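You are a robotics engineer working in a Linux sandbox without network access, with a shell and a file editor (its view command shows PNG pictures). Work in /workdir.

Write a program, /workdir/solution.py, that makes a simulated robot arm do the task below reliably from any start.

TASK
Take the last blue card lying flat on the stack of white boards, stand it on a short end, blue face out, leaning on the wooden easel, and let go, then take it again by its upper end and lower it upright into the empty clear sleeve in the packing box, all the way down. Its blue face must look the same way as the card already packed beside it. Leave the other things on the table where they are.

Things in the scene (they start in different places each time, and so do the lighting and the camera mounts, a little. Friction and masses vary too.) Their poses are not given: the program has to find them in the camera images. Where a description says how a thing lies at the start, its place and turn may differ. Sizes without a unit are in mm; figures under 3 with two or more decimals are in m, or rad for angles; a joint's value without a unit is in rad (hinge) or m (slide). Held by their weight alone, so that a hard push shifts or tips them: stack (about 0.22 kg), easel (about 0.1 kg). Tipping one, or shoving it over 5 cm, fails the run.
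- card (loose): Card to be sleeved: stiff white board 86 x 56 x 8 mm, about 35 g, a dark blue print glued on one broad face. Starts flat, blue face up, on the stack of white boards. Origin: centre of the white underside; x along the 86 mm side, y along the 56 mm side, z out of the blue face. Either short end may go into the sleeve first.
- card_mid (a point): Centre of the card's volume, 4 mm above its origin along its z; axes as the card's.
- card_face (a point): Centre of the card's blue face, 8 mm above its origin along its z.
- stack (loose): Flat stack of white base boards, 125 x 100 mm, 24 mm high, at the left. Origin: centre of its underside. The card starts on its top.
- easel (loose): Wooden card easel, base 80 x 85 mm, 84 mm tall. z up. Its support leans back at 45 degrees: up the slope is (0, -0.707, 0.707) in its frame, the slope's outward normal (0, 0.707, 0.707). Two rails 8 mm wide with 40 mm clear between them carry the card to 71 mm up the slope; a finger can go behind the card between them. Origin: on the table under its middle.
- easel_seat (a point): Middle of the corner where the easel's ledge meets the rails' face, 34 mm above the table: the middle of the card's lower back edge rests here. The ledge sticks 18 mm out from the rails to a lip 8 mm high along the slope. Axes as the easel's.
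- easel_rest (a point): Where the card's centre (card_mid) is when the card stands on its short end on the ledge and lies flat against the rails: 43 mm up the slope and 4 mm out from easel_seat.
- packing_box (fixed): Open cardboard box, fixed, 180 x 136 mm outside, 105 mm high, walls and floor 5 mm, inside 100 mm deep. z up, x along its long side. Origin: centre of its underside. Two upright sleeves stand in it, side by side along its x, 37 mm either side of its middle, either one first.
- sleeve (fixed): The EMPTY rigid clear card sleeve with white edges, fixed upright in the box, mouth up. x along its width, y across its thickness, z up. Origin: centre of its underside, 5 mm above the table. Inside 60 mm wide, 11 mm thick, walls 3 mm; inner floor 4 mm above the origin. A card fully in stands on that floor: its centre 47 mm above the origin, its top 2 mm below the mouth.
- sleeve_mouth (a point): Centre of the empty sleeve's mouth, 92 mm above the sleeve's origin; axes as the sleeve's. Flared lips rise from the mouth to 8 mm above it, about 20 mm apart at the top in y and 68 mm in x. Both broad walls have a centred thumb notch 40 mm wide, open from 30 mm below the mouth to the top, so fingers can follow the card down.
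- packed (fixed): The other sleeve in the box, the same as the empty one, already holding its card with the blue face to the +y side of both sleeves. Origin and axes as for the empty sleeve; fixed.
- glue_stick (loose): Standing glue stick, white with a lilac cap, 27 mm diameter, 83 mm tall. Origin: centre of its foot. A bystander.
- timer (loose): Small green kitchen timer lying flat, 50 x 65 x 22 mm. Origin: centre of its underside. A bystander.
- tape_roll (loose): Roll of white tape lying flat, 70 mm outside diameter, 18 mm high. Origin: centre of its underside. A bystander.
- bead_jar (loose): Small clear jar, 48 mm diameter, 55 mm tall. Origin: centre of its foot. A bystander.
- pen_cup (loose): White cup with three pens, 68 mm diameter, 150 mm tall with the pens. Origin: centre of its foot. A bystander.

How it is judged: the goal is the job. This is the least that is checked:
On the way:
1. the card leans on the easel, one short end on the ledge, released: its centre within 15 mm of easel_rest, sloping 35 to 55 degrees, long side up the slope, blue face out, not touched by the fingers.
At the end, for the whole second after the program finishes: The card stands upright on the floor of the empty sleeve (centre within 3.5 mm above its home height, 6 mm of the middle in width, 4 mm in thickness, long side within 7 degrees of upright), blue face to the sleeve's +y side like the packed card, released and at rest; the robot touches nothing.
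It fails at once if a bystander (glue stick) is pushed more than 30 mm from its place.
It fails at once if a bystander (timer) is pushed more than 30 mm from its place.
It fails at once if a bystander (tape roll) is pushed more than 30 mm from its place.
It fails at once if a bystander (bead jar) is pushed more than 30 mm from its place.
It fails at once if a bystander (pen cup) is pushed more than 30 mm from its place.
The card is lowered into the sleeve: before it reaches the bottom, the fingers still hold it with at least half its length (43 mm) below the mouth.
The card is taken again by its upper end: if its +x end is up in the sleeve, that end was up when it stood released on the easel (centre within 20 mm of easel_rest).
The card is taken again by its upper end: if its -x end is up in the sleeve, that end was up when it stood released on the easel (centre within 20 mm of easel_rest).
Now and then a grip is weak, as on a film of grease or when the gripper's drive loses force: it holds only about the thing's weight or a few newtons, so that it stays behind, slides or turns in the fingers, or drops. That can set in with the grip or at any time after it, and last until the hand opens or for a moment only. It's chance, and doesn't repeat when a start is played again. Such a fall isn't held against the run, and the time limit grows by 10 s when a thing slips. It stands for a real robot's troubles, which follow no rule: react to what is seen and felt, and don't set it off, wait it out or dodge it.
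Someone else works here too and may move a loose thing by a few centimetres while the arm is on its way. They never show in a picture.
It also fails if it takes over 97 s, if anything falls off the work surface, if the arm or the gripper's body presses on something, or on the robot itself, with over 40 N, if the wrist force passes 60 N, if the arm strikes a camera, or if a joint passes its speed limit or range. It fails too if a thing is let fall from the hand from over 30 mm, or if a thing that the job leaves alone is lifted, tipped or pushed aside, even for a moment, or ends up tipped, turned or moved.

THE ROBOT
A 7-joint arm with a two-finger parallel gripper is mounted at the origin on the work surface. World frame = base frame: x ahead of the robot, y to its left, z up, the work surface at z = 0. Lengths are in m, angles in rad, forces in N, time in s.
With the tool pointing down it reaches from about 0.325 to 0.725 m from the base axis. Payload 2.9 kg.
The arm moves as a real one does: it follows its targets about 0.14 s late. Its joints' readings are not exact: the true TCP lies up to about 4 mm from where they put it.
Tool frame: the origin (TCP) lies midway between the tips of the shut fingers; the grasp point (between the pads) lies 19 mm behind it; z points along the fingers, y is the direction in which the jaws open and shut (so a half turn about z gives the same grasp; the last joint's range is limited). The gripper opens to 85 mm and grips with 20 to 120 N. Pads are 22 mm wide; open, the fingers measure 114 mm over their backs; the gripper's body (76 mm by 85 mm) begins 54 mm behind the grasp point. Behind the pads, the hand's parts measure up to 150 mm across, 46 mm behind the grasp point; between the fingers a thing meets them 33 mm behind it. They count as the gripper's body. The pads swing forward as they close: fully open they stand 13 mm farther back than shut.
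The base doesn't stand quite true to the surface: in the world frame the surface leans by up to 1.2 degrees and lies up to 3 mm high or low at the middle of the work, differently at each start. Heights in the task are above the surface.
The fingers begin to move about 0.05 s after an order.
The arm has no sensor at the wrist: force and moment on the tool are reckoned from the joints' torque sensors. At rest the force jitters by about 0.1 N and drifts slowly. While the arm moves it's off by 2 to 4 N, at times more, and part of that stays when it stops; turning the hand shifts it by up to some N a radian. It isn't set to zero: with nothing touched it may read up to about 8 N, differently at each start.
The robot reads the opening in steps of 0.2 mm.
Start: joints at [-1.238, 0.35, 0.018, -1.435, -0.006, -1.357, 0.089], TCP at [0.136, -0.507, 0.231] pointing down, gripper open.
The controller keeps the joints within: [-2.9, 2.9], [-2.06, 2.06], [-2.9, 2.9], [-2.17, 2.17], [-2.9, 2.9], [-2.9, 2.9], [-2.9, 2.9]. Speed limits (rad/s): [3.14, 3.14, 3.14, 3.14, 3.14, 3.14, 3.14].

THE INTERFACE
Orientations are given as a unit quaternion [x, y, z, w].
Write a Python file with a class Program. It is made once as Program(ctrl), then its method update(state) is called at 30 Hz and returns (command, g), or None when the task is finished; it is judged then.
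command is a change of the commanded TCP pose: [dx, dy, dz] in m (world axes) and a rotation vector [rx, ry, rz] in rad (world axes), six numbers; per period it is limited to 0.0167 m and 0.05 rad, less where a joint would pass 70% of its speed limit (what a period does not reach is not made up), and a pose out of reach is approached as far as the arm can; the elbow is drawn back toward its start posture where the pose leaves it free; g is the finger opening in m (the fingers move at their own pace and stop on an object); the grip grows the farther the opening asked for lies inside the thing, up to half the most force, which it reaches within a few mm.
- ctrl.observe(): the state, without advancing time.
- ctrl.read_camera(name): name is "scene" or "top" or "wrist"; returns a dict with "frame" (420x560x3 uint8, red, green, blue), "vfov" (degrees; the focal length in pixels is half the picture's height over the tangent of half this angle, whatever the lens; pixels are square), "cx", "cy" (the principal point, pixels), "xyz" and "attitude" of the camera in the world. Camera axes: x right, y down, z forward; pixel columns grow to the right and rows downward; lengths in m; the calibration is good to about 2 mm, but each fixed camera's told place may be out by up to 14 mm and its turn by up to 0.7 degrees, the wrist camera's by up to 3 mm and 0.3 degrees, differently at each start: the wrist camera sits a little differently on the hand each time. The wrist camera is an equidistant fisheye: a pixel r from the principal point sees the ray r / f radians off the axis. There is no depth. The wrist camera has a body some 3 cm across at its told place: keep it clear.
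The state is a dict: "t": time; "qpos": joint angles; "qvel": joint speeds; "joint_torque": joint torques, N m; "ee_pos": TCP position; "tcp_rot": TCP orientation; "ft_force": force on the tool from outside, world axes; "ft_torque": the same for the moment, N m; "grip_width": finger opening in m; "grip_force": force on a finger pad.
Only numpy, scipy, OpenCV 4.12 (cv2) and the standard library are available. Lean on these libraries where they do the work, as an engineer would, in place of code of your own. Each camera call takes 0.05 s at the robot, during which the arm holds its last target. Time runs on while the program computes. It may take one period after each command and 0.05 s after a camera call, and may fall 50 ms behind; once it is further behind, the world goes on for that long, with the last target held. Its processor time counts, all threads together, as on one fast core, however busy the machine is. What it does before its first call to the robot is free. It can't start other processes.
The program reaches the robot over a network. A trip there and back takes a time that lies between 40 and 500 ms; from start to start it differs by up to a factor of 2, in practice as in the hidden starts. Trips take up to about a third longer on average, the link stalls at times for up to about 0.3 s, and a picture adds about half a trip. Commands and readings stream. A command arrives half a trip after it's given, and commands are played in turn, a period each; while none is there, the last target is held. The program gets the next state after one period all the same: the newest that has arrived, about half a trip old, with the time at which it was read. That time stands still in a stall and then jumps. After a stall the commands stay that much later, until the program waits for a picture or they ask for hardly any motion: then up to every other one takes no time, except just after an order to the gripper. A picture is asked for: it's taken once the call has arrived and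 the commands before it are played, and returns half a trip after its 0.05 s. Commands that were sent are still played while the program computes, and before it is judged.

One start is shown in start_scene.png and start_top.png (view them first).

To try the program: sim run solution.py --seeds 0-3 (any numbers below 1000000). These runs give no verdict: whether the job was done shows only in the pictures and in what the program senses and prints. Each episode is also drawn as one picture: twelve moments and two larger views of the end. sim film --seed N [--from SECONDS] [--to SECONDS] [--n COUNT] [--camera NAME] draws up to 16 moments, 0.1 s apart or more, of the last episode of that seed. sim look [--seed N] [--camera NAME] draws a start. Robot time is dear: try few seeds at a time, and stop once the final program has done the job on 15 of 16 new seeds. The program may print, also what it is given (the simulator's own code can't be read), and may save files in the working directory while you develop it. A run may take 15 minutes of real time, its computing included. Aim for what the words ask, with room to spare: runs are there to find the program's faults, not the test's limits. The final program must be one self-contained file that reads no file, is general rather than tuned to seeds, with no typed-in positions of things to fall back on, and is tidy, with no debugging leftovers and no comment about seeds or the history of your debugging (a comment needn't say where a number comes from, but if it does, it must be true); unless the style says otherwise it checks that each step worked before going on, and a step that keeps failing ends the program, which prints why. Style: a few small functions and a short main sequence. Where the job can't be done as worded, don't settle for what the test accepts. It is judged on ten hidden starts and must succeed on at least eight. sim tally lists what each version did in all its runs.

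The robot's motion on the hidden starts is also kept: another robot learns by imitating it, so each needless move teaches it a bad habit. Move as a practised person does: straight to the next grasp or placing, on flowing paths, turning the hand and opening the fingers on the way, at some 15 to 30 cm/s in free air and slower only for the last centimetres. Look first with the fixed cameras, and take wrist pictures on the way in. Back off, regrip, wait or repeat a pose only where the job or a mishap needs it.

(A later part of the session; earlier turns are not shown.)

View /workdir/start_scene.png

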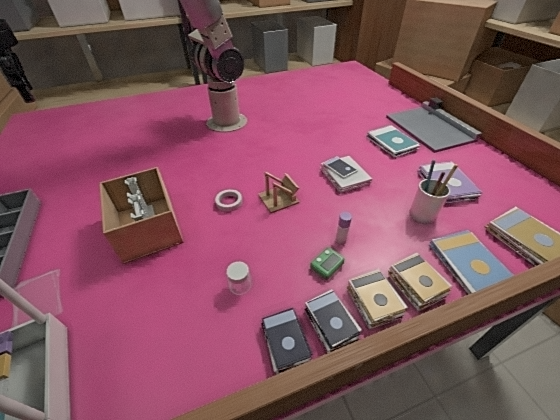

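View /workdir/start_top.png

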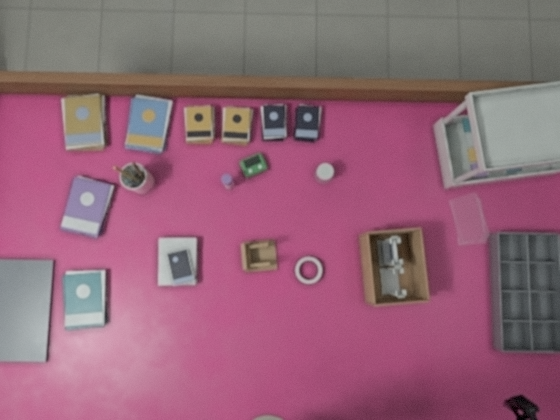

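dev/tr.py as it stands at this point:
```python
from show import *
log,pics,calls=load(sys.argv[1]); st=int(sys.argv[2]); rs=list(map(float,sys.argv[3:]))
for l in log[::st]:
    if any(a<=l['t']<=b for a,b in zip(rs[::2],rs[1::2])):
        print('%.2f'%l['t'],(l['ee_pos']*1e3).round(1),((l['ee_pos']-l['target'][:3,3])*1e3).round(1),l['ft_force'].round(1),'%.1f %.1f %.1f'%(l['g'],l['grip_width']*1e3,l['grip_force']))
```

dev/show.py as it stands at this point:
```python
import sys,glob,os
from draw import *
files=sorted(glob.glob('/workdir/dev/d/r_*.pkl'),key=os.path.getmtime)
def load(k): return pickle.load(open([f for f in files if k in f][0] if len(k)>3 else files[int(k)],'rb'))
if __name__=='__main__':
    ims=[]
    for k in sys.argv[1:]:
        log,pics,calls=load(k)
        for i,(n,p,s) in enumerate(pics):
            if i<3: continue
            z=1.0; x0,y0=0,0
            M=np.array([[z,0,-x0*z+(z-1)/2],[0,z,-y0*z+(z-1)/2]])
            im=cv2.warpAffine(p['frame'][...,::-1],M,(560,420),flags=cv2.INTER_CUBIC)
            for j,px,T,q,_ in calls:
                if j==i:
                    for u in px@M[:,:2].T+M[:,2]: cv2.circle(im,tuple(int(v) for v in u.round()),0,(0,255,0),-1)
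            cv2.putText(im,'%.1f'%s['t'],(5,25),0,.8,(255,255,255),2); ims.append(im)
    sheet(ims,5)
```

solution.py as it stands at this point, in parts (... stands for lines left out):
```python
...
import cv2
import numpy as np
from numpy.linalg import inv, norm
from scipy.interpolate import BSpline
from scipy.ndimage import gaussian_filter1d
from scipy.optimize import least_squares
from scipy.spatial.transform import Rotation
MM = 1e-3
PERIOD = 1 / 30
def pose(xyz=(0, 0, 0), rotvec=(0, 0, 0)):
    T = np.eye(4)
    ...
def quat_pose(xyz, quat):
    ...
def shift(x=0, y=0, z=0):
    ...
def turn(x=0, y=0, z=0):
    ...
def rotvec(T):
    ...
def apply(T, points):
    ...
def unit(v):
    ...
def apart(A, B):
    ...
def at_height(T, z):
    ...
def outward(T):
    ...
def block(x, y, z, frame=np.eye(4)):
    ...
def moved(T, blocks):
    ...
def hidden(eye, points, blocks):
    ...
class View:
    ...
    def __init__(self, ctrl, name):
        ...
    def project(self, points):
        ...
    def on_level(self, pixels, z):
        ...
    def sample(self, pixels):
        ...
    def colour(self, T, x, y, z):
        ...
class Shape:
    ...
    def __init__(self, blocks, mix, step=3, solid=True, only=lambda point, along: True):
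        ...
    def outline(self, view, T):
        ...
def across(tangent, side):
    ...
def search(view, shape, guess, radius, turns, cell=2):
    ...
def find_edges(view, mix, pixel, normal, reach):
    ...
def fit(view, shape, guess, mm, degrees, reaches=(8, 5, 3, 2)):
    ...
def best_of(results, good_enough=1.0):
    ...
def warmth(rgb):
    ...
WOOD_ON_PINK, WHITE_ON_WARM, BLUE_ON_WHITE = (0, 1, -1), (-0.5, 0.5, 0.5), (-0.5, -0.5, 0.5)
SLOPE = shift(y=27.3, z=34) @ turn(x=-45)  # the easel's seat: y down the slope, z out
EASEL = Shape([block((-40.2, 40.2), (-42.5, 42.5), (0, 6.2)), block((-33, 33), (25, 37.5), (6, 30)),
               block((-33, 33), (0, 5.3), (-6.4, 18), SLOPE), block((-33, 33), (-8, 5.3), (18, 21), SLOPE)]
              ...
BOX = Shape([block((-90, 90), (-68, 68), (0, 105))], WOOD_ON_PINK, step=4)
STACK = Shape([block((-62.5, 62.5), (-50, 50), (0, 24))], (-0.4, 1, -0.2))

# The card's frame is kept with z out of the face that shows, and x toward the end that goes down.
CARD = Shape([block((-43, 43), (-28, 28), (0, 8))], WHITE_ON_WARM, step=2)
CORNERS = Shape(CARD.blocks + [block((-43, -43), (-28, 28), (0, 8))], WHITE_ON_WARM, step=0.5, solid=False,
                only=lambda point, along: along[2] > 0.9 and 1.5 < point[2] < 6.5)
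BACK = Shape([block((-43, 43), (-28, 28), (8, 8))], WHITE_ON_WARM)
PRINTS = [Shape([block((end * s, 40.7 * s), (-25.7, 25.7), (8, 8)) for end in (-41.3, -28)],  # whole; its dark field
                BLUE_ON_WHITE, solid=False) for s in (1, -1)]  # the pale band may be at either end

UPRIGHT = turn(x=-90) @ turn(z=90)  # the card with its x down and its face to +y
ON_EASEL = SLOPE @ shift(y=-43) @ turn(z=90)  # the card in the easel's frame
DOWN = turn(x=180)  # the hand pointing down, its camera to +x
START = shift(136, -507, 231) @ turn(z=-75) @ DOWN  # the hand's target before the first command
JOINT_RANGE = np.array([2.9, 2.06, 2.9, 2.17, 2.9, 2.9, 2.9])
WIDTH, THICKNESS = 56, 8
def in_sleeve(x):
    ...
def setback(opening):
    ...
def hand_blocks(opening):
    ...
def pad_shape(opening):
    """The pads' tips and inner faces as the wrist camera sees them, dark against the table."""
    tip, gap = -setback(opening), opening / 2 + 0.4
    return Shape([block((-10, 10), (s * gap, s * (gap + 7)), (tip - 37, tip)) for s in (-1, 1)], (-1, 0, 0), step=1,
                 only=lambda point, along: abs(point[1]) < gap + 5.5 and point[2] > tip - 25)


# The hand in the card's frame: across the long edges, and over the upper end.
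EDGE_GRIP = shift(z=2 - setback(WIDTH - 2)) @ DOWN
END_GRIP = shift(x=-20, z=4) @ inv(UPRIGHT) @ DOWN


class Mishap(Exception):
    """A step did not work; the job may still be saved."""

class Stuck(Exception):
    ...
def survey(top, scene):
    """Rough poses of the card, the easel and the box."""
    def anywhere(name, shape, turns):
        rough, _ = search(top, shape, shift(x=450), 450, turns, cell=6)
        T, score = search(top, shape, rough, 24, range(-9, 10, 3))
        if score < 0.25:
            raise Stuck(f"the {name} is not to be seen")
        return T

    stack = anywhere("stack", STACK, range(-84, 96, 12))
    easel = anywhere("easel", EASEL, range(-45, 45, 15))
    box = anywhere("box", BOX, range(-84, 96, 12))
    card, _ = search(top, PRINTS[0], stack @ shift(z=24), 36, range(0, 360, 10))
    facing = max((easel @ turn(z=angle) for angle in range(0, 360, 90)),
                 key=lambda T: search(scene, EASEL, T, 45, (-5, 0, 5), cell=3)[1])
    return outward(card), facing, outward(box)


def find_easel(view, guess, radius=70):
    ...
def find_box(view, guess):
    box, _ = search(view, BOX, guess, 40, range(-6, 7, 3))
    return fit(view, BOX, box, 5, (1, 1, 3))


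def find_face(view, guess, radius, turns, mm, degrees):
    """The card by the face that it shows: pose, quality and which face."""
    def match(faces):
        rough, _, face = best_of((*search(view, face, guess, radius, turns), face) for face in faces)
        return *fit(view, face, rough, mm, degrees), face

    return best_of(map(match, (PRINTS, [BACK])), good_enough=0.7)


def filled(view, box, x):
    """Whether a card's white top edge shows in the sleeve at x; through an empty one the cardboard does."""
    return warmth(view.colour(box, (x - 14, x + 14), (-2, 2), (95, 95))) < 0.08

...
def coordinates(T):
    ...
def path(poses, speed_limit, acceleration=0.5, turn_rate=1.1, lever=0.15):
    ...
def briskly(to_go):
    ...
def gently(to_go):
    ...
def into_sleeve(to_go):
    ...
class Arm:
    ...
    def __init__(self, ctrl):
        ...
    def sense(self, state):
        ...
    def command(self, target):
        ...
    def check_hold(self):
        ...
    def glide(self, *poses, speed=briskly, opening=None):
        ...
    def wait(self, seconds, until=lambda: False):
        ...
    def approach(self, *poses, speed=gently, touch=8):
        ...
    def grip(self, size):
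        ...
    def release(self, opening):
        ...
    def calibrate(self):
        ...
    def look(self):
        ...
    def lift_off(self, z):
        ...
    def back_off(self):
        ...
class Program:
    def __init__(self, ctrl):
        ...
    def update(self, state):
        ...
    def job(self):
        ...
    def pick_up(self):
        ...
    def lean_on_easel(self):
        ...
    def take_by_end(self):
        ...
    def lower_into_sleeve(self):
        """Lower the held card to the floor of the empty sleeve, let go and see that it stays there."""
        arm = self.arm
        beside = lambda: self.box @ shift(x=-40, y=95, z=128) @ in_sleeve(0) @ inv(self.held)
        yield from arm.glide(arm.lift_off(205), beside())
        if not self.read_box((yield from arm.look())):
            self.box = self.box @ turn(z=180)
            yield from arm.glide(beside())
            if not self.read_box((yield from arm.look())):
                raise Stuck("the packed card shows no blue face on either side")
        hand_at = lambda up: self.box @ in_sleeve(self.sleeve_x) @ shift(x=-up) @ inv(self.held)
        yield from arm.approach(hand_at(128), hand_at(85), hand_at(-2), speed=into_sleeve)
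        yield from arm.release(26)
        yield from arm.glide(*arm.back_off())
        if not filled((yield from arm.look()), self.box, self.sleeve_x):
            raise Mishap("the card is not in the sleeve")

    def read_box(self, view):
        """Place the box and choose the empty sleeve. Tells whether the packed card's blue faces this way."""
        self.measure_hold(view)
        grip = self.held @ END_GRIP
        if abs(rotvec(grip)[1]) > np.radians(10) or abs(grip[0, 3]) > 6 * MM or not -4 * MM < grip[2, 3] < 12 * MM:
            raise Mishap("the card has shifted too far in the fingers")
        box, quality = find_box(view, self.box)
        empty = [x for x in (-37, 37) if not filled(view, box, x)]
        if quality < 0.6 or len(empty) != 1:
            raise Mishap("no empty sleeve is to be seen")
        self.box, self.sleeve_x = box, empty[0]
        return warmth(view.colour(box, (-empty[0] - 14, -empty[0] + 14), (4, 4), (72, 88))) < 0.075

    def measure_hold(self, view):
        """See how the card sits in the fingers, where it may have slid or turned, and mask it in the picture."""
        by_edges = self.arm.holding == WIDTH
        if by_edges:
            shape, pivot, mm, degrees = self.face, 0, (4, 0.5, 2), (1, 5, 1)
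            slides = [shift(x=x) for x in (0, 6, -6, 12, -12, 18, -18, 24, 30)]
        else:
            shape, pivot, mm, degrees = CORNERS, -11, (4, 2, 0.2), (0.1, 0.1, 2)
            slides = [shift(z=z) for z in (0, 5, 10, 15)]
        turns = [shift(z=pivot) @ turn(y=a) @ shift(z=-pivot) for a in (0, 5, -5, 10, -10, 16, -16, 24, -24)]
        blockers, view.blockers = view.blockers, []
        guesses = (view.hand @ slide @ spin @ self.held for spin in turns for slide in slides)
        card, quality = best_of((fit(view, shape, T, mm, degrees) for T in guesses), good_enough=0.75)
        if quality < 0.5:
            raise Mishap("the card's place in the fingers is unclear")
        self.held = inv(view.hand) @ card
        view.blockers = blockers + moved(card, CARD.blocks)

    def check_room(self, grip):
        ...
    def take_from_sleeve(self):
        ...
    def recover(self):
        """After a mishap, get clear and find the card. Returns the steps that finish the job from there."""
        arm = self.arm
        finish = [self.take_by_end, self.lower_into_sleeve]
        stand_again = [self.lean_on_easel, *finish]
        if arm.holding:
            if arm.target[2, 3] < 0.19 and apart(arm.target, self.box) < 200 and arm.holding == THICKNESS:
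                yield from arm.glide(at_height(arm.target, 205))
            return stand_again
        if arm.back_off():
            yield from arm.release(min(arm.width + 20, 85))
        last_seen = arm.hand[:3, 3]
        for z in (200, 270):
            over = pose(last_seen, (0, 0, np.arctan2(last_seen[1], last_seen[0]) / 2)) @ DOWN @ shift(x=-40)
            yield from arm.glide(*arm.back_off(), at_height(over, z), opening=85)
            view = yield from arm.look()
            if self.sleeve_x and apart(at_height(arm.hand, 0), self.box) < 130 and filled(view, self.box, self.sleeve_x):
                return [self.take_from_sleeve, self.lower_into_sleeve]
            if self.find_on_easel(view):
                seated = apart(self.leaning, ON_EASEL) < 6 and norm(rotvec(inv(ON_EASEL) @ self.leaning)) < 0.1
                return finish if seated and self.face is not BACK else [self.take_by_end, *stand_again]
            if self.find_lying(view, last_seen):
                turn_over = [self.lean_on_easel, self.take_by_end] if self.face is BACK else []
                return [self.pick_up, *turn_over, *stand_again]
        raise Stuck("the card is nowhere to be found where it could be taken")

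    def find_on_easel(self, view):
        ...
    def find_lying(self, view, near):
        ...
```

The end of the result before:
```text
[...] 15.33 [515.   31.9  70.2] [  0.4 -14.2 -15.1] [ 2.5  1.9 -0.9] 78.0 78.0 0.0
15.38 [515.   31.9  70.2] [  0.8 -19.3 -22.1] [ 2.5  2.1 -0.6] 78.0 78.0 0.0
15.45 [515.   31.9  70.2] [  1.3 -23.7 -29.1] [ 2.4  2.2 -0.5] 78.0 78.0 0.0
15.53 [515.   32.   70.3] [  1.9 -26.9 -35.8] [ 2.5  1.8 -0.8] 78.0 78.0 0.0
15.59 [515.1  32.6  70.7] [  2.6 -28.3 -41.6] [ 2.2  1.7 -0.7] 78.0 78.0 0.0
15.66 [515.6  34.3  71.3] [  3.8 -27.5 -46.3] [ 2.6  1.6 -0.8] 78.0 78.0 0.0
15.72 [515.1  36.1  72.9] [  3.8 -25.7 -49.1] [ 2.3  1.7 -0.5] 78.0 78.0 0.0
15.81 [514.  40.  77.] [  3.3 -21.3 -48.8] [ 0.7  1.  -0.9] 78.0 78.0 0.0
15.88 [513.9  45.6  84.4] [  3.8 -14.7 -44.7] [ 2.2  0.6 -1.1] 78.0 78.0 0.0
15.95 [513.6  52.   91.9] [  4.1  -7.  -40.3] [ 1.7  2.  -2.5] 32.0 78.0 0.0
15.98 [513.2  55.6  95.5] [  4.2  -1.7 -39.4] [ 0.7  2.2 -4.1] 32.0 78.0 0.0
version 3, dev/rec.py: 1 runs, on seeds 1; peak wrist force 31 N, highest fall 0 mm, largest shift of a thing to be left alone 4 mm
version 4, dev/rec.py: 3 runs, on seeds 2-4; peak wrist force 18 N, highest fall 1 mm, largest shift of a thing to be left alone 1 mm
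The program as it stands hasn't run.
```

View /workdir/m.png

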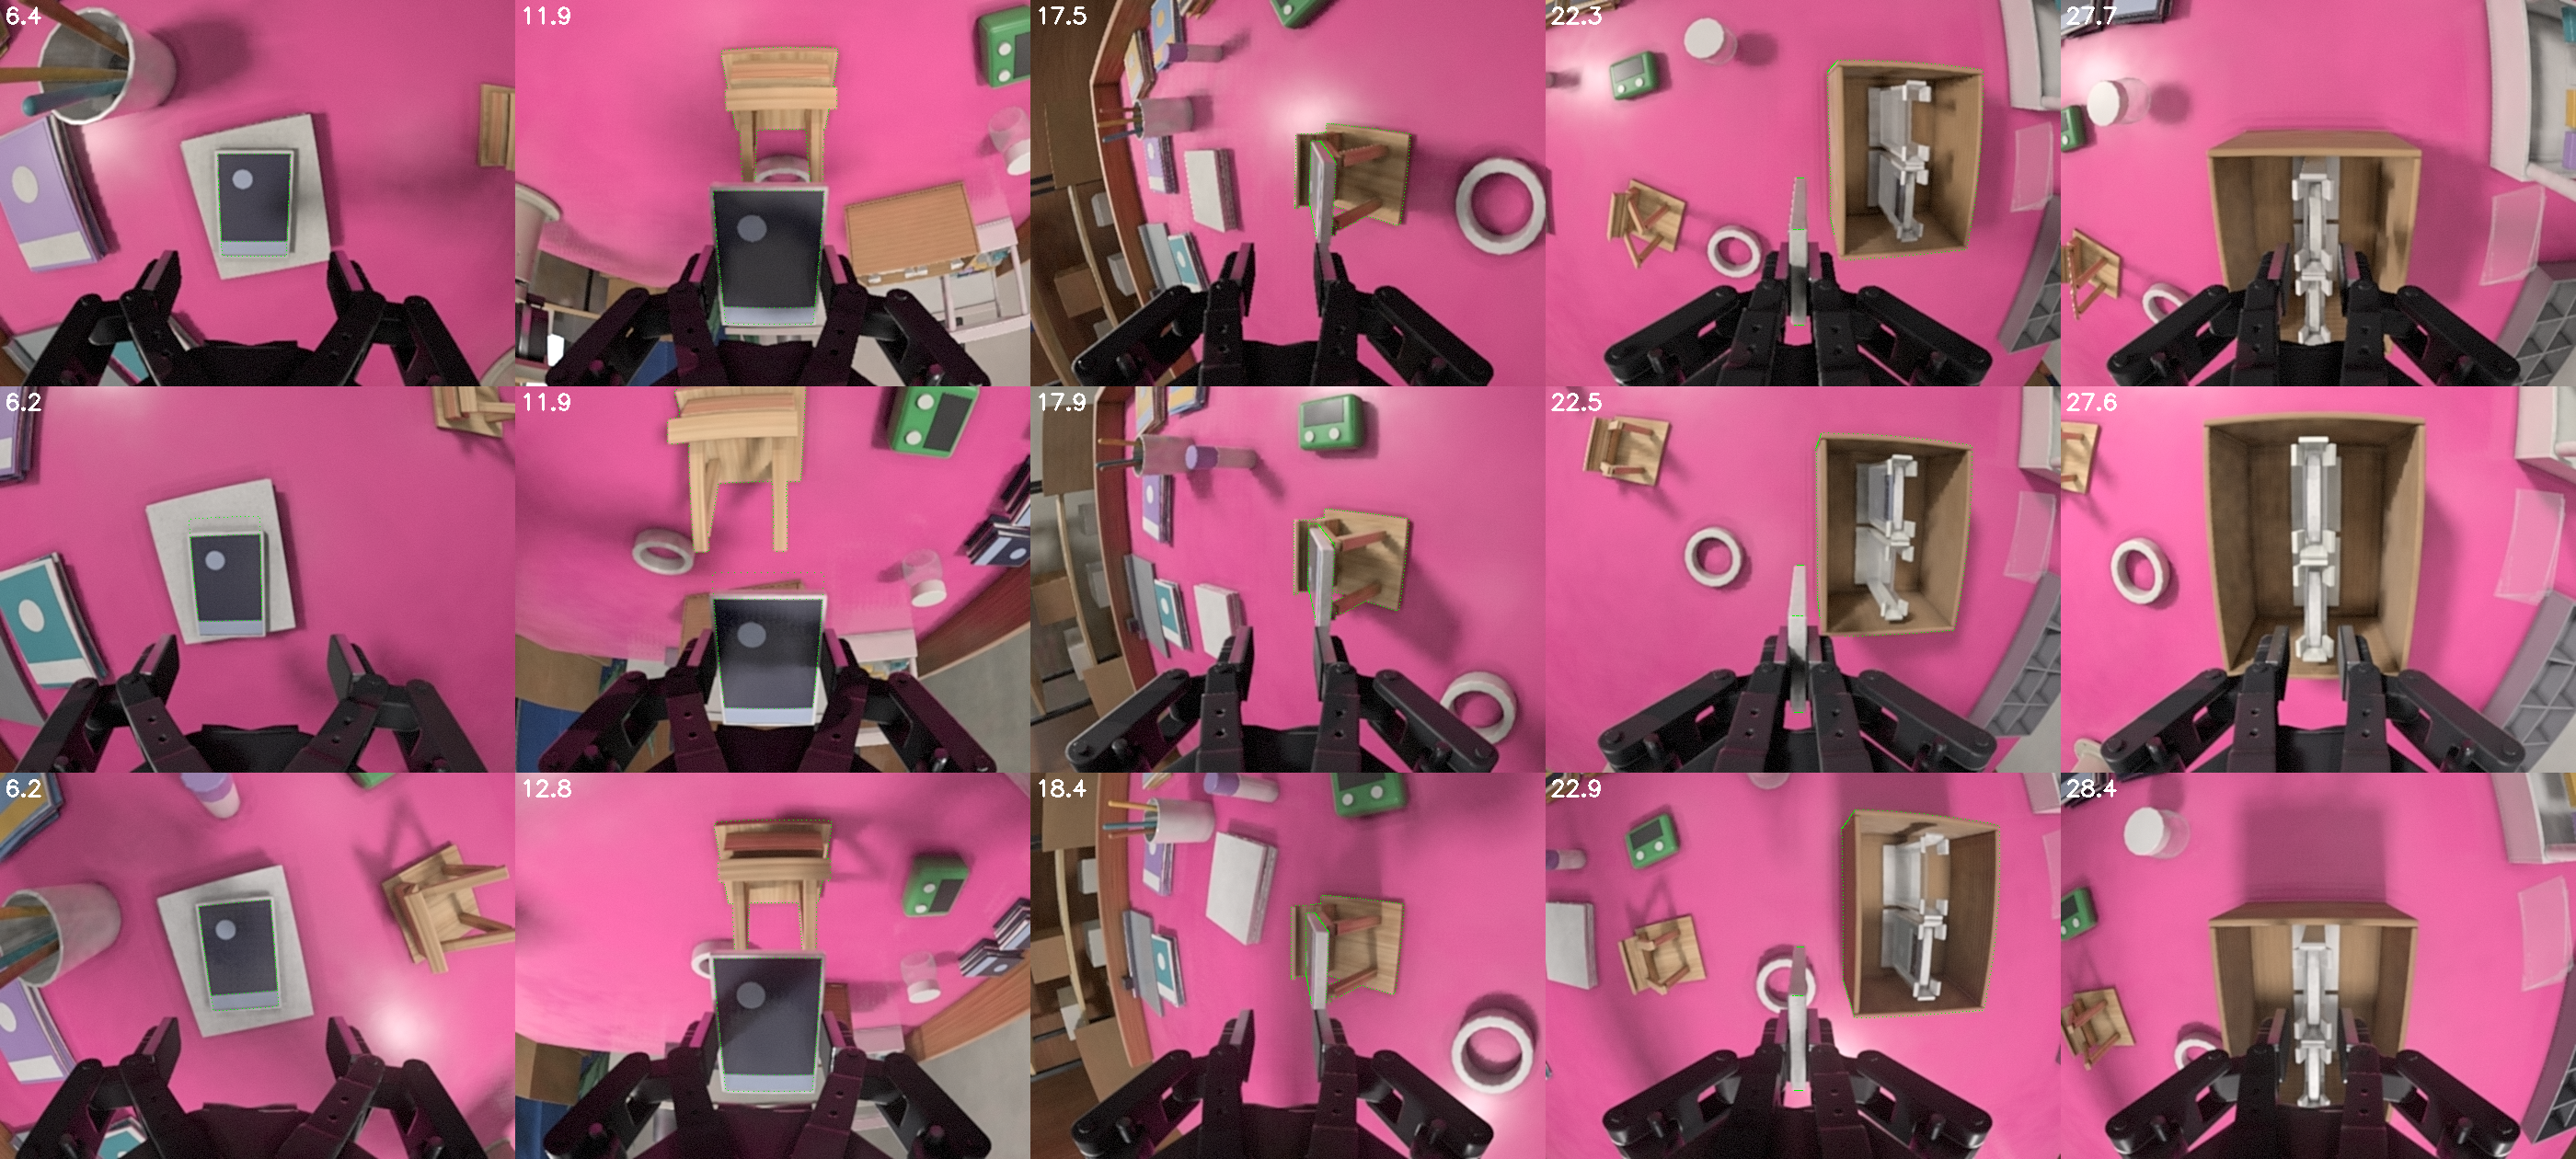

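```bash
cd /workdir/dev; python3 tr.py 0.4575_-0.0004 2 9.5 12.3;  cat > z.py <<'E'
import sys;sys.path.insert(0,'/workdir')
from show import *
ims=[]
for k in ('0.4527','0.4455','0.4575_-0.0004'):
    log,pics,calls=load(k)
    l=[l for l in log if l['hold']][-1]; print((l['ee_pos']-l['target'][:3,3])*1e3,l['ft_force'])
    ims+=[cv2.resize(pics[6][1]['frame'][50:290,280:480,::-1],None,fx=3,fy=3,interpolation=cv2.INTER_CUBIC),cv2.resize(pics[7][1]['frame'][90:330,180:380,::-1],None,fx=3,fy=3,interpolation=cv2.INTER_CUBIC)]
sheet(ims[::2]+ims[1::2],3)
E
python3 z.py
```

View /workdir/m.png

```text
9.51 [556.5 210.2  23.9] [ 1.6  0.9 -6.2] [ 1.3 -0.4  2.4] 52.0 53.3 62.4
9.54 [556.5 210.2  23.9] [  1.6   1.1 -12.8] [ 0.6 -0.7  3.3] 52.0 53.3 62.4
9.61 [556.5 210.2  23.9] [  1.7   1.5 -21.6] [ 0.9 -0.7  3.8] 52.0 53.3 62.5
9.74 [556.4 210.1  23.9] [  1.8   2.3 -32.4] [ 2.1 -0.6  4.1] 52.0 53.3 62.5
9.81 [556.  209.9  23.9] [  1.8   3.8 -45.1] [ 2.8 -0.7  3.6] 52.0 53.3 62.5
9.88 [555.1 209.5  23.9] [  1.6   6.  -58.7] [ 1.9 -0.9  2.3] 52.0 53.3 62.3
9.93 [553.9 209.1  24. ] [  1.2   9.  -71.4] [ 0.8 -0.5  0.7] 52.0 53.3 62.6
10.01 [551.9 208.2  25.1] [  0.5  12.5 -81.9] [ 0.2 -0.8 -2.8] 52.0 53.3 62.8
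10.07 [551.4 207.7  30.6] [  1.3  17.2 -86.6] [-0.   0.3 -2.3] 52.0 53.3 62.8
10.13 [552.2 207.7  38.7] [  3.6  22.9 -87. ] [-0.7 -1.3 -1.5] 52.0 53.3 62.8
10.19 [552.6 207.6  48.4] [  5.5  28.5 -83.9] [-0.7  0.8 -0.8] 52.0 53.3 62.8
10.27 [552.1 206.7  62. ] [  6.5  33.3 -75.6] [-1.5 -1.5 -1.1] 52.0 53.3 62.8
10.33 [551.9 203.6  74.9] [  7.9  36.  -66.8] [-1.6 -0.6 -0.8] 52.0 53.3 62.8
10.41 [551.5 199.   89.3] [  9.   37.1 -55.8] [-1.6 -2.1 -0.3] 52.0 53.3 62.8
10.46 [551.  195.7  98.2] [ 10.   39.5 -49.4] [-0.1 -0.6  0.6] 52.0 53.3 62.8
10.52 [550.1 191.5 107.7] [ 10.7  41.  -41.9] [-0.7  0.5 -0.4] 52.0 53.3 62.8
10.58 [548.8 186.6 117.1] [ 10.9  41.8 -33.9] [ 0.2 -0.4 -0.8] 52.0 53.3 62.8
10.66 [547.1 181.  125.5] [ 10.7  41.9 -26.6] [ 0.8  0.2 -1.8] 52.0 53.3 62.8
10.71 [545.9 177.1 130.1] [ 11.1  43.7 -22.6] [-0.3 -0.  -2.2] 52.0 53.3 62.8
10.78 [545.1 172.1 135.8] [ 11.8  44.4 -17.2] [-1.  -1.  -1.2] 52.0 53.3 62.8
10.82 [544.9 169.1 139.2] [ 13.1  47.2 -13.8] [ 0.5  0.  -0.3] 52.0 53.3 62.8
10.94 [543.4 159.  146.6] [13.2 42.8 -6.3] [ 1.1  1.5 -1.2] 52.0 53.3 62.8
11.00 [542.  154.  148.6] [13.3 43.6 -4.3] [ 0.9  0.1 -0.5] 52.0 53.3 62.8
11.07 [540.4 148.3 150.3] [13.2 43.6 -2.3] [ 1.4 -0.  -0.9] 52.0 53.3 62.8
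11.13 [538.9 142.6 151.6] [13.2 43.6 -0.8] [-0.1  0.8 -0.3] 52.0 53.3 62.8
11.20 [537.3 136.9 152.4] [13.1 43.6  0.3] [1.5 0.3 0.3] 52.0 53.3 62.8
11.27 [535.8 131.7 152.8] [13.2 44.1  1.1] [ 1.2  1.6 -0.4] 52.0 53.3 62.8
11.32 [534.6 127.2 153.1] [13.5 45.3  2. ] [ 1.3  0.9 -0.7] 52.0 53.3 62.8
11.39 [533.  122.  153.4] [13.5 45.9  3. ] [0.6 2.5 0.3] 52.0 53.3 62.8
11.43 [532.1 118.8 153.7] [14.1 48.4  4.1] [ 1.5  1.7 -0.6] 52.0 53.3 62.8
11.48 [530.9 114.9 154. ] [14.5 50.3  5.5] [ 1.3  2.1 -1.4] 52.0 53.3 62.8
11.53 [529.8 111.2 154.3] [14.9 52.2  7.2] [ 1.5  1.2 -1.3] 52.0 53.3 62.8
11.65 [527.2 102.2 155.4] [13.7 48.7 10.1] [ 3.2  2.4 -1.8] 52.0 53.3 62.8
11.72 [525.8  96.4 155.9] [13.6 47.6 12.9] [ 3.9  1.6 -0. ] 52.0 53.3 62.8
11.78 [524.3  90.7 155.5] [13.  45.5 15. ] [ 2.1  2.6 -0.5] 52.0 53.3 62.8
11.87 [522.3  83.5 154.8] [11.8 40.8 17.2] [ 2.4  1.7 -1.7] 52.0 53.3 62.8
11.93 [520.8  77.8 154. ] [10.5 36.1 19.1] [ 2.4  2.1 -0.6] 52.0 53.3 62.8
12.00 [519.2  72.  153. ] [ 9.  30.5 19.6] [ 2.4  1.4 -1.7] 52.0 53.3 62.8
12.07 [517.7  66.3 151.7] [ 7.5 24.8 18.6] [ 2.2  2.3 -1.5] 52.0 53.3 62.8
12.12 [516.4  61.4 150.2] [ 6.1 19.9 17.2] [ 1.7  3.4 -0.9] 52.0 53.3 62.8
12.19 [515.   56.3 148.2] [ 4.8 14.8 15.2] [ 2.6  3.7 -1.8] 52.0 53.3 62.8
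[0.0745 0.0158 3.5396] [-1.1823  3.2947  3.6208]
[-0.1086 -0.234   3.6897] [-0.9582  0.613   4.6836]
[ 0.206  -0.0282  2.7155] [0.5761 1.5063 3.4335]
```

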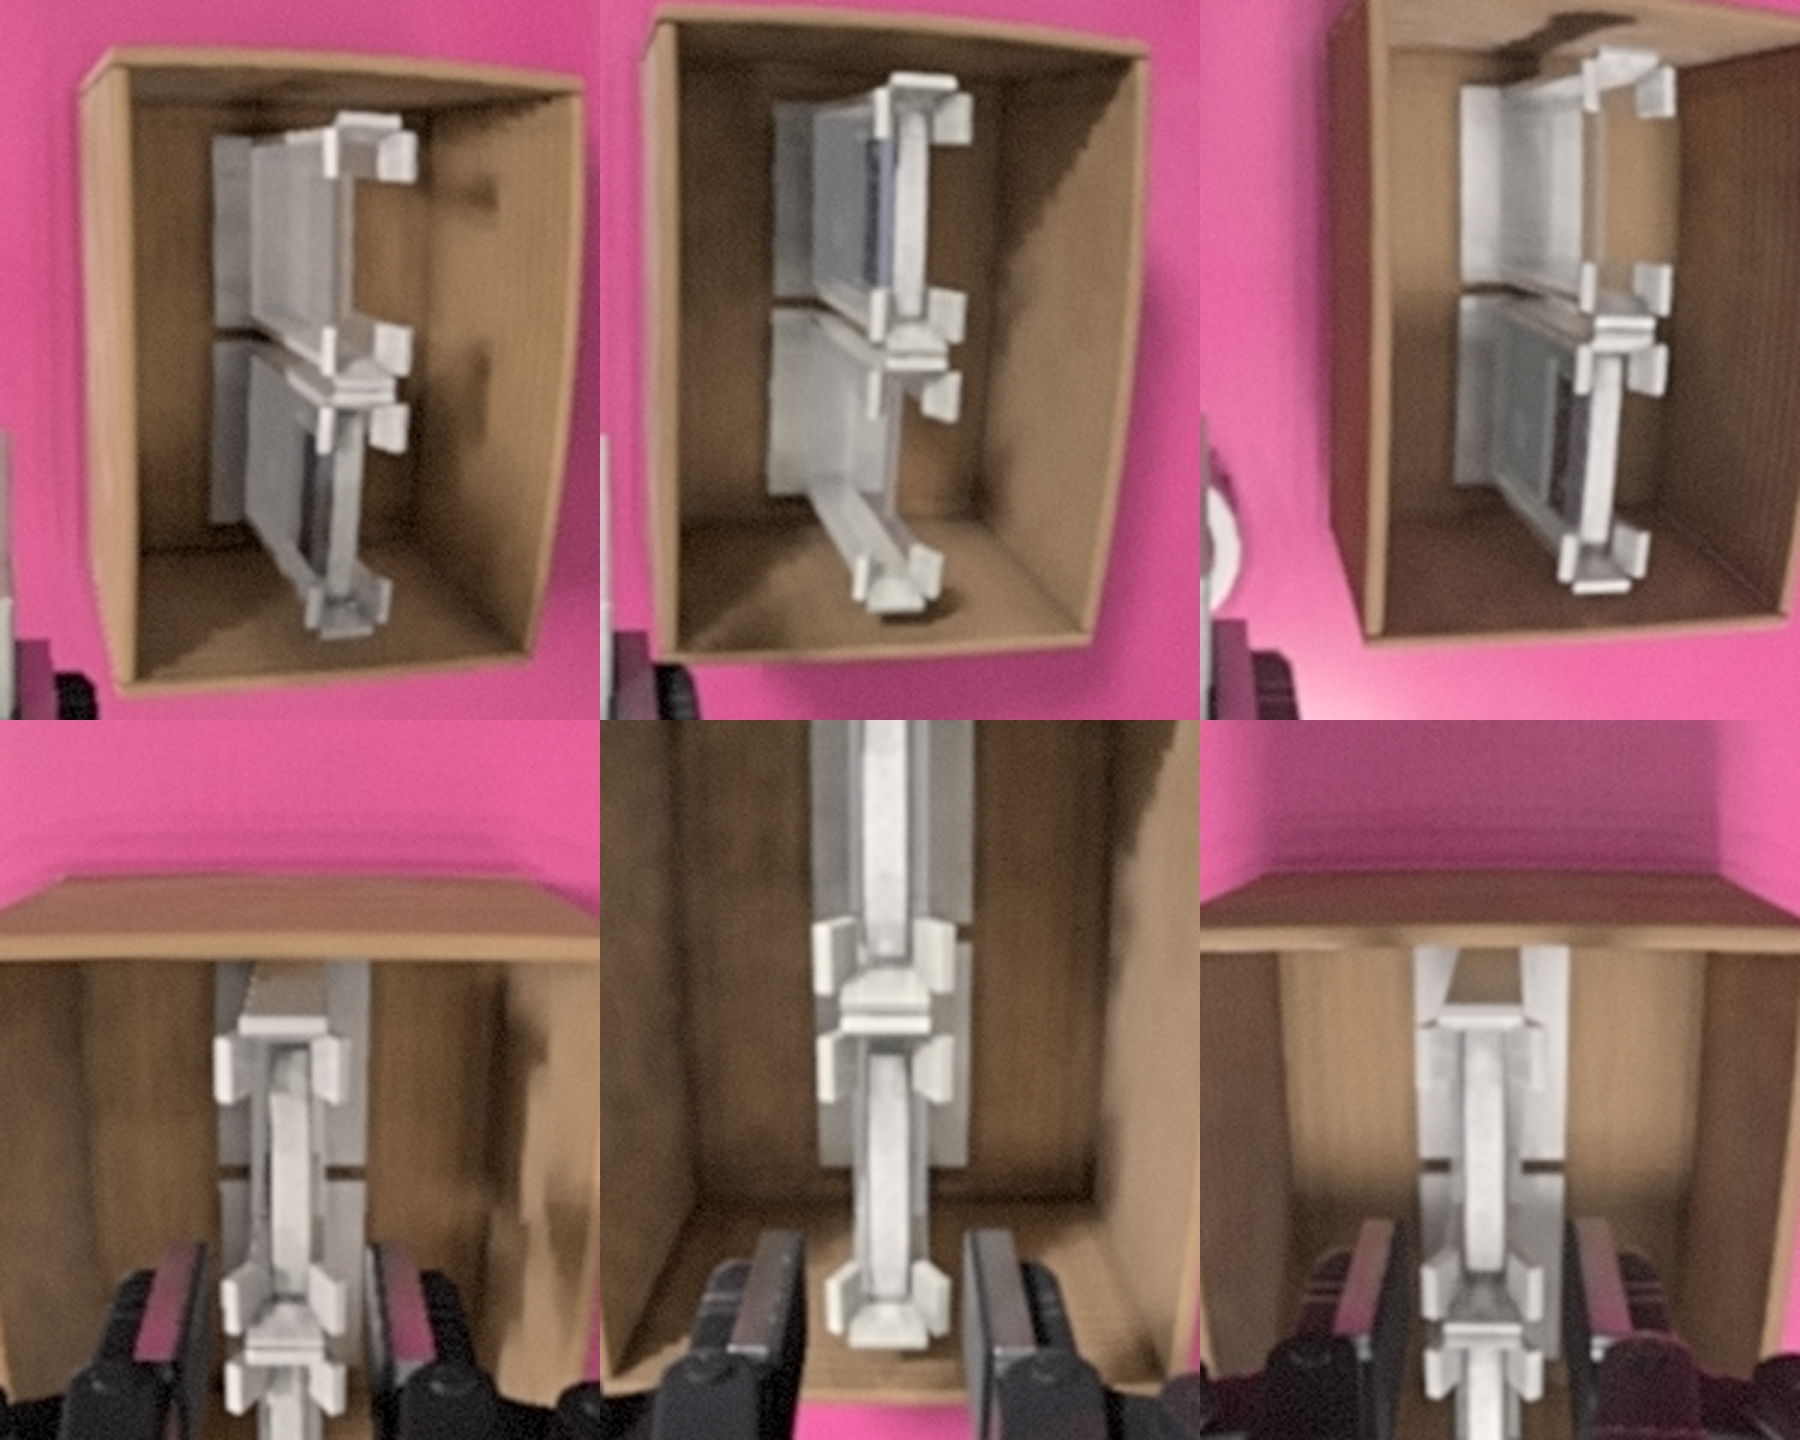

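```bash
cd /workdir; python3 - <<'E'
s=open('solution.py').read()
def rep(a,b):
    global s
    assert s.count(a)==1,(a,s.count(a)); s=s.replace(a,b)
rep('''PRINTS = [Shape([block((end * s, 40.7 * s), (-25.7, 25.7), (8, 8)) for end in (-41.3, -28)],  # whole; its dark field
                BLUE_ON_WHITE, solid=False) for s in (1, -1)]  # the pale band may be at either end
''','''TOP_EDGE = Shape([block((-43, -43), (-28, 28), (0, 8))], (0.4, 0.4, 0.4), step=2)
# The print is a dark field with a pale band at one end: at -x in PRINTS[0], at +x in PRINTS[1].
FIELD = Shape([block((-34.35, 34.35), (-25.7, 25.7), (8, 8))], BLUE_ON_WHITE)
PRINTS = [Shape([block((end * s, 40.7 * s), (-25.7, 25.7), (8, 8)) for end in (-41.3, -28)], BLUE_ON_WHITE, solid=False)
          for s in (1, -1)]
''')
rep('''    def match(faces):
        rough, _, face = best_of((*search(view, face, guess, radius, turns), face) for face in faces)
        return *fit(view, face, rough, mm, degrees), face

    return best_of(map(match, (PRINTS, [BACK])), good_enough=0.7)


def filled(view, box, x):
    """Whether a card's white top edge shows in the sleeve at x; through an empty one the cardboard does."""
    return warmth(view.colour(box, (x - 14, x + 14), (-2, 2), (95, 95))) < 0.08
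''','''    field, _ = fit(view, FIELD, search(view, FIELD, guess, radius, turns)[0], mm, degrees)
    band = np.argmin([warmth(view.colour(field, (38 * s, 44 * s), (-18, 18), (8, 8))) for s in (-1, 1)])
    blue = *fit(view, PRINTS[band], field @ shift(x=(-6.35, 6.35)[band]), mm, degrees, reaches=(3, 2)), PRINTS[band]
    if blue[1] > 0.7:
        return blue
    return best_of([blue, (*fit(view, BACK, search(view, BACK, guess, radius, turns)[0], mm, degrees), BACK)])


def empty_sleeve(view, box):
    """Seen from the side, cardboard shows through the empty sleeve's notch where the other has a white card edge."""
    near, far = (warmth(view.colour(box, (x - 14, x + 14), (-3, 0), (95, 95))) for x in (-37, 37))
    if abs(near - far) < 0.04:
        raise Mishap("it is unclear which sleeve is empty")
    return -37 if near > far else 37


def shows_back(view, box, x):
    """Whether the card in the sleeve at x shows its white back, lit by the cardboard, in the notch."""
    face = view.colour(box, (x - 14, x + 14), (4, 4), (72, 88))
    edge = view.colour(box, (x - 14, x + 14), (-2, 2), (95, 95))
    return warmth(face) > 0.07 and face[0] > 0.5 * edge[0]


def is_home(view, box, x):
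    """Whether a card's top edge shows, from above, where it would be with the card fully in the sleeve at x."""
    return fit(view, TOP_EDGE, box @ in_sleeve(x), (1, 2, 2), 0.5, reaches=(4, 3, 2))[1] > 0.6
''')
rep('''        box, quality = find_box(view, self.box)
        empty = [x for x in (-37, 37) if not filled(view, box, x)]
        if quality < 0.6 or len(empty) != 1:
            raise Mishap("no empty sleeve is to be seen")
        self.box, self.sleeve_x = box, empty[0]
        return warmth(view.colour(box, (-empty[0] - 14, -empty[0] + 14), (4, 4), (72, 88))) < 0.075
''','''        self.box = find_box(view, self.box)
        self.sleeve_x = empty_sleeve(view, self.box)
        return not shows_back(view, self.box, -self.sleeve_x)
''')
rep('''    return fit(view, BOX, box, 5, (1, 1, 3))
''','''    box, quality = fit(view, BOX, box, 5, (1, 1, 3))
    if quality < 0.6:
        raise Mishap("the box is not to be made out")
    return box
''')
rep("if not filled((yield","if not is_home((yield")
rep("and filled(view","and is_home(view")
rep("y=95, z=128","y=110, z=128")
rep("hand_at(-2)","hand_at(-1)")
rep("shift(z=2 - setback","shift(z=2.5 - setback")
rep("for T in guesses), good_enough=0.75)","for T in guesses), good_enough=0.7)")
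rep("search(top, PRINTS[0], stack @ shift(z=24), 36, range(0, 360, 10))","search(top, FIELD, stack @ shift(z=24), 36, range(0, 180, 6))")
open('solution.py','w').write(s)
E
cd dev; cat > off.py <<'E'
import sys;sys.path.insert(0,'/workdir')
from show import load,files,draw,sheet
from solution import *
import solution as S
class C:
    def __init__(s,p): s.p=p
    def read_camera(s,n): return s.p
def V(run,i):
    log,pics,calls=run; v=View(C(pics[i][1]),pics[i][0])
    if i>2:
        M=inv(quat_pose(pics[2][2]['ee_pos'],pics[2][2]['tcp_rot']))@quat_pose(pics[2][1]['xyz'],pics[2][1]['attitude'])
        v.hand=v.pose@inv(M); v.pose=v.hand@inv(calls[0][2])@M; v.blockers=moved(v.hand,hand_blocks(pics[i][2]['grip_width']*1e3))
    return v
E
cat > t2.py <<'E'
from off import *
import pickle
for k in range(len(files)):
    run=load(str(k)); log,pics,calls=run
    c,e,b=survey(V(run,0),V(run,1)); T,q,f=find_face(V(run,3),c,70,range(-30,31,6),6,(.6,.6,5)); print(T[:3,3],q,f is PRINTS[0])
    v=V(run,6); b=find_box(v,b); x=empty_sleeve(v,b)
    print('  ',x,[round(float(warmth(v.colour(b,(x-14,x+14),(-3,0),(95,95)))),3) for x in (-37,37)],v.colour(b,(-x-14,-x+14),(4,4),(72,88)),v.colour(b,(-x-14,-x+14),(-2,2),(95,95)))
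    print('  home',[fit(V(run,7),TOP_EDGE,b@in_sleeve(x)@shift(x=-up),(1,2,2),.5,reaches=(4,3,2))[1] for up in (0,)],'empty',fit(v,TOP_EDGE,b@in_sleeve(x),(1,2,2),.5,reaches=(4,3,2))[1])
    F=np.array([l['ft_force'] for l in log]); d=np.linalg.norm(F[1:-1]-(F[2:]+F[:-2])/2,axis=1); i=d.argmax()+1; print('  spike',log[i]['t'],F[i-2:i+3].round().tolist())
for f,ids in (('ex1',(0,1)),('ex0',(3,4))):
  log,pics=pickle.load(open(f'd/{f}.pkl','rb'))
  for i in ids:
    v=View(C(pics[i][1]),'wrist'); b=find_box(v,shift(567,-243,0)); print([fit(v,TOP_EDGE,b@in_sleeve(x),(1,2,2),.5,reaches=(4,3,2))[1] for x in (-37,37)])
E
python3 t2.py
```

```text
[0.5032 0.3392 0.0241] 1.0 True
   37 [0.027, 0.182] [106.4936 101.1451 104.9145] [171.2515 165.4977 160.7826]
  home [0.90625] empty 0.34375
  spike 9.625 [[0.0, 2.0, 0.0], [-3.0, -0.0, 12.0], [-7.0, -2.0, 27.0], [-5.0, -0.0, 28.0], [-7.0, -1.0, 28.0]]
[0.3916 0.2641 0.0169] 1.0 True
   -37 [0.141, 0.016] [128.0973 128.7713 138.9728] [213.3319 208.6377 205.0426]
  home [0.96875] empty 0.40625
  spike 26.1083 [[-4.0, 3.0, 18.0], [-3.0, 3.0, 15.0], [-0.0, 2.0, 1.0], [0.0, 2.0, -0.0], [-0.0, 1.0, 1.0]]
[0.5549 0.2094 0.0249] 1.0 True
   37 [0.012, 0.154] [87.6608 80.7883 80.9329] [221.7022 217.1799 215.1397]
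  home [0.890625] empty 0.328125
  spike 9.35 [[0.0, -1.0, -1.0], [0.0, -1.0, -1.0], [-4.0, -1.0, 17.0], [0.0, -1.0, 1.0], [0.0, -0.0, 4.0]]
[0.514  0.2926 0.0251] 0.9939759036144579 True
   37 [0.028, 0.199] [75.9817 68.5607 66.1749] [159.9378 155.1813 148.3938]
  home [0.765625] empty 0.34375
  spike 26.125 [[-3.0, 5.0, 12.0], [-4.0, 4.0, 4.0], [0.0, -1.0, -2.0], [-2.0, -4.0, -0.0], [-3.0, -3.0, -1.0]]
[1.0, 0.390625]
[0.984375, 0.359375]
[0.890625, 0.39655172413793105]
[0.953125, 0.4523809523809524]
```

```bash
cd /workdir; sim run dev/rec.py --seeds 13-18 | grep -v "drawn"
```

```text
seed 13: ran (32.44 s, 0.45 s of it while the program computed)
  peaks (forces smoothed over 0.04 s; joint_speed as a share of its limit): {'wrist_N': 10.8, 'joint_speed': 0.3}; upsets: ['easel was moved 32 mm at 4.8 s']
  printed:
    0.0 pick_ pads q1.00 at [-1.8  2.3 -2. ] d[-1.8  2.3 -2. ] r[-0. -0. -0.]
    6.3 pick_ pads q1.00 at [565.8 352.7  25.2] d[ 2.1 -0.6  1.2] r[-0.1  0.2 -0.2] | warm -0.048 | warm 0.025 | PRINT q1.00 at [559.8 355.   25.1] d[-0.1 -0.  -0.1] r[-0.1  0.1  0. ]
    12.1 lean_ PRINT q1.00 at [523.  100.4 137.3] d[ 1.5 -0.   1.4] r[-0.  -0.2  0. ] | EASEL q0.96 at [485.7  58.6   2.9] d[ 5.7 -5.4  2.9] r[ 0.2  0.9 13.6]
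    13.5 lean_ PRINT q1.00 at [487.8  55.7 137.4] d[0.1 0.  0.1] r[ 0.1 -0.   0. ] | EASEL q0.97 at [485.6  58.8   2.7] d[-0.1  0.2 -0.2] r[-0.2  0.1  0.1]
    19.4 take_ EASEL q0.99 at [483.9  60.9  -0.1] d[-1.1  2.5 -2.8] r[ 0.2 -0.4  0.7] | CARD q0.71 at [484.5  57.5  64. ] d[ 0.1  0.9 -0.2] r[-0.1 -0.3  0.1]
    24.4 lower CORNERS q0.97 at [ 458.  -182.4  182.3] d[-0.9 -1.6  0. ] r[0.  0.  0.3] | BOX q1.00 at [ 472.  -303.2   -1.5] d[ 0.1 -1.2 -1.5] r[0.4 1.  0.2] | warm 0.027 | warm 0.175 | warm 0.036
    30.5 ** The card is in the sleeve.
    30.5 lower pads q0.78 at [ 509.1 -309.1   49.7] d[0.2 0.6 0.3] r[-0.   0.  -0.1]
    key 0.4933_-0.0007 cpu [0.28, 0.05, 0.08, 0.07, 0.08, 0.04] dF {'pick_': 5, 'lean_': 15, 'take_': 9, 'lower': 13} mingrip 40.57656705379486
seed 14: ran (28.9 s, 0.37 s of it while the program computed)
  peaks (forces smoothed over 0.04 s; joint_speed as a share of its limit): {'wrist_N': 22.66, 'joint_speed': 0.33}
  printed:
    0.0 pick_ pads q1.00 at [-3.2  1.5 -1.3] d[-3.2  1.5 -1.3] r[ 0.  0. -0.]
    5.5 pick_ pads q1.00 at [515.4 202.8  19.6] d[-0.5  0.9 -4.4] r[-0.1 -0.1  0.1] | warm -0.049 | warm 0.011 | PRINT q1.00 at [509.1 201.8  19.8] d[-0.  -0.   0.2] r[-0.1  0.1  0. ]
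    10.8 lean_ PRINT q1.00 at [493.7  80.3 136.7] d[2.2 0.  1.3] r[-0.1 -0.4  0. ] | EASEL q0.96 at [495.6  67.8   0.2] d[-0.4 -0.3  0.2] r[-0.6 -0.   1.1]
    16.5 take_ EASEL q0.95 at [495.4  71.   -2.7] d[-0.6  3.2 -2.9] r[ 0.2 -0.6  0.3] | CARD q0.81 at [493.3  68.2  61.5] d[-0.2  1.  -0.4] r[-0.  -0.2 -0.2]
    21.3 lower CORNERS q1.00 at [ 463.6 -136.9  184.6] d[-3.  -2.4  0. ] r[-0.  -0.   0.1] | BOX q1.00 at [ 498.  -258.    -1.4] d[ 0.   0.  -1.4] r[0.  0.2 0.5] | warm 0.012 | warm 0.154 | warm 0.043
    26.9 ** The card is in the sleeve.
    26.9 lower pads q1.00 at [ 532.9 -260.4   50.3] d[0.2 2.3 1.3] r[-0.1  0.1 -0.2]
    key 0.4624_0.0223 cpu [0.28, 0.04, 0.08, 0.07, 0.04] dF {'pick_': 4, 'lean_': 21, 'take_': 4, 'lower': 22} mingrip 41.101988554000854
seed 15: ran (31.02 s, 0.38 s of it while the program computed)
  peaks (forces smoothed over 0.04 s; joint_speed as a share of its limit): {'wrist_N': 24.38, 'joint_speed': 0.27}
  printed:
    0.0 pick_ pads q1.00 at [-1.4 -1.9 -2.4] d[-1.4 -1.9 -2.4] r[ 0. -0. -0.]
    5.8 pick_ pads q1.00 at [515.4 264.7  23.8] d[-0.8  0.5 -0.2] r[-0.   0.1  3. ] | warm -0.050 | warm 0.009 | PRINT q1.00 at [509.3 266.4  23.9] d[-0.  0.  0.] r[0.  0.2 0. ]
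    12.1 lean_ PRINT q0.77 at [488.3 137.  137.4] d[ 3.2 -0.7  3.8] r[ 0.7 -1.9 -0.4] | EASEL q0.96 at [487.  123.7  -1.1] d[ 0.1 -2.5 -1.1] r[-0.1  0.1  1. ]
    18.7 take_ EASEL q0.92 at [486.4 121.9  -1.3] d[-0.5  0.5 -0.2] r[ 0.4 -0.3  1. ] | CARD q0.59 at [485.1 116.5  62.4] d[-0.3  3.2 -1.2] r[-0.2 -0.1 -0.7]
    23.5 lower CORNERS q1.00 at [ 468.  -151.7  183.3] d[-1.8 -2.9  0. ] r[ 0.  -0.   0.9] | BOX q1.00 at [ 523.9 -253.5   -9.7] d[-1.  -3.4 -9.7] r[ 1.2  0.6 -1.4] | warm 0.167 | warm 0.009 | warm 0.032
    29.0 ** The card is in the sleeve.
    29.0 lower pads q0.98 at [ 488.2 -266.1   42.9] d[-0.2  1.2  1.2] r[ 0.1  0.1 -0. ]
    key 0.4512_-0.0096 cpu [0.28, 0.04, 0.08, 0.08, 0.05] dF {'pick_': 7, 'lean_': 9, 'take_': 11, 'lower': 28} mingrip 58.449904918670654
seed 16: ran (27.61 s, 0.44 s of it while the program computed)
  peaks (forces smoothed over 0.04 s; joint_speed as a share of its limit): {'wrist_N': 13.38, 'joint_speed': 0.28}; upsets: ['easel was moved 20 mm at 3.8 s']
  printed:
    0.0 pick_ pads q1.00 at [-3.5  0.4 -2.3] d[-3.5  0.4 -2.3] r[-0.  0.  0.]
    5.4 pick_ pads q1.00 at [503.  282.6  22.7] d[ 1.2  0.4 -1.3] r[-0.2  0.2  0.2] | warm -0.050 | warm 0.016 | PRINT q1.00 at [496.8 281.2  22.8] d[-0. -0.  0.] r[-0.3  0.4  0. ]
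    10.6 lean_ PRINT q0.79 at [476.1  24.6 135.1] d[4.6 0.4 3.3] r[-1.  -3.4  0.5] | EASEL q0.94 at [505.8  23.7   2.8] d[-10.2   3.7   2.8] r[-0.9  0.4 -1.7]
    16.3 take_ EASEL q0.94 at [505.3  21.5   1.6] d[-0.6  1.8 -1.1] r[ 0.2 -0.  -0.3] | CARD q0.74 at [504.6  18.9  66. ] d[-0.2  1.  -0.3] r[ 0.1 -0.2 -0. ]
    20.7 lower CORNERS q1.00 at [ 466.  -230.9  181.1] d[ 0.2 -1.5  0. ] r[-0.  -0.   0.3] | BOX q1.00 at [ 536.7 -312.     2.6] d[-3.1  1.1  2.6] r[ 0.1  1.  -1. ] | warm 0.017 | warm 0.148 | warm 0.053
    25.8 ** The card is in the sleeve.
    25.8 lower pads q0.91 at [ 572.9 -305.5   54.1] d[-0.2  1.4 -0.3] r[ 0.2 -0.  -0. ]
    key 0.4513_-0.0049 cpu [0.28, 0.05, 0.08, 0.07, 0.06] dF {'pick_': 4, 'lean_': 5, 'take_': 6, 'lower': 15} mingrip 58.469696044921875
seed 17: ran (26.9 s, 0.38 s of it while the program computed)
  peaks (forces smoothed over 0.04 s; joint_speed as a share of its limit): {'wrist_N': 9.67, 'joint_speed': 0.3}
  printed:
    0.0 pick_ pads q1.00 at [ 0.1  0.3 -2.8] d[ 0.1  0.3 -2.8] r[-0. -0.  0.]
    5.3 pick_ pads q1.00 at [511.6 274.2  27.2] d[1.6 0.2 3.2] r[ 0.  -0.1 -1.3] | warm -0.054 | warm 0.009 | PRINT q1.00 at [505.2 274.   27.4] d[ 0.  -0.   0.2] r[ 0. -0.  0.]
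    10.5 lean_ PRINT q1.00 at [472.3 -14.  135.8] d[1.2 0.  0.4] r[ 0.2 -0.1 -0. ] | EASEL q0.99 at [485.2 -25.8   1.5] d[-0.8  0.2  1.5] r[ 0.5  0.1 -4.8]
    15.9 take_ EASEL q0.94 at [484.  -22.1  -1.6] d[-1.3  1.6 -3.1] r[-0.  -0.2 -0.1] | CARD q0.86 at [483.1 -25.9  62.7] d[-0.2  0.5 -0.3] r[-0.1 -0.7  0.3]
    20.1 lower CORNERS q0.72 at [ 495.7 -146.   183.2] d[-1.1  0.   0. ] r[0.  0.  0.8] | BOX q1.00 at [ 517.9 -276.7   -5.8] d[-1.9 -1.2 -5.8] r[ 1.   0.5 -0.6] | warm 0.205 | warm 0.016 | warm 0.011
    25.1 ** The card is in the sleeve.
    25.1 lower pads q0.86 at [ 482.2 -270.5   46.3] d[ 0.1 -0.6  1.3] r[0.  0.1 0. ]
    key 0.4718_0.0019 cpu [0.26, 0.04, 0.07, 0.07, 0.05] dF {'pick_': 7, 'lean_': 8, 'take_': 5, 'lower': 11} mingrip 58.432878255844116
seed 18: stopped at 24.25 s: the force at the wrist passed 60 N (24.25 s, 0.63 s of it while the program computed)
  peaks (forces smoothed over 0.04 s; joint_speed as a share of its limit): {'wrist_N': 61.19, 'joint_speed': 0.28}; upsets: ['easel was moved 35 mm at 4.5 s']
  printed:
    0.0 pick_ pads q0.98 at [-3.3  1.3 -3. ] d[-3.3  1.3 -3. ] r[-0.  0.  0.]
    5.4 pick_ pads q1.00 at [476.2 263.6  23.5] d[ 0.3 -0.3 -0.5] r[-0. -0.  2.] | warm -0.049 | warm 0.051 | PRINT q1.00 at [470.1 265.   23.4] d[ 0.  -0.  -0.1] r[-0.1 -0.2 -0. ]
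    11.7 lean_ PRINT q0.97 at [557.   90.7 136.4] d[ 0.9  0.1 -0.1] r[ 0.3 -0.2 -0.1] | EASEL q0.92 at [582.   98.6   2.4] d[-1.6  1.3  2.4] r[-0.4 -0.4 -5.8]
    17.0 take_ EASEL q0.94 at [580.  102.2  -0.1] d[-1.4  2.2 -2.4] r[ 0.2 -0.4  0.8] | CARD q0.96 at [579.4  98.6  64.3] d[-0.2  0.8 -0.3] r[ 0.  -0.2 -0.3]
    21.4 lower CORNERS q0.68 at [ 590.3 -136.6  178.9] d[ 2.2  0.5 -0. ] r[ 0.   0.  -1.4] | CORNERS q0.62 at [ 589.9 -136.5  178.5] d[-2.4  1.3  0. ] r[ 0.   0.  -1.1] | CORNERS q0.68 at [ 586.3 -135.3  175.7] d[ 6.   1.2 -0. ] r[ 0.   0.  -3.6] | BOX q1.00 at [ 591.7 -266.    -0.9] d[ 0.2 -2.  -0.9] r[ 0.6 -0.2 -1. ] | warm 0.177 | warm 0.022 | warm 0.035 | (40 fits)
6 run
```

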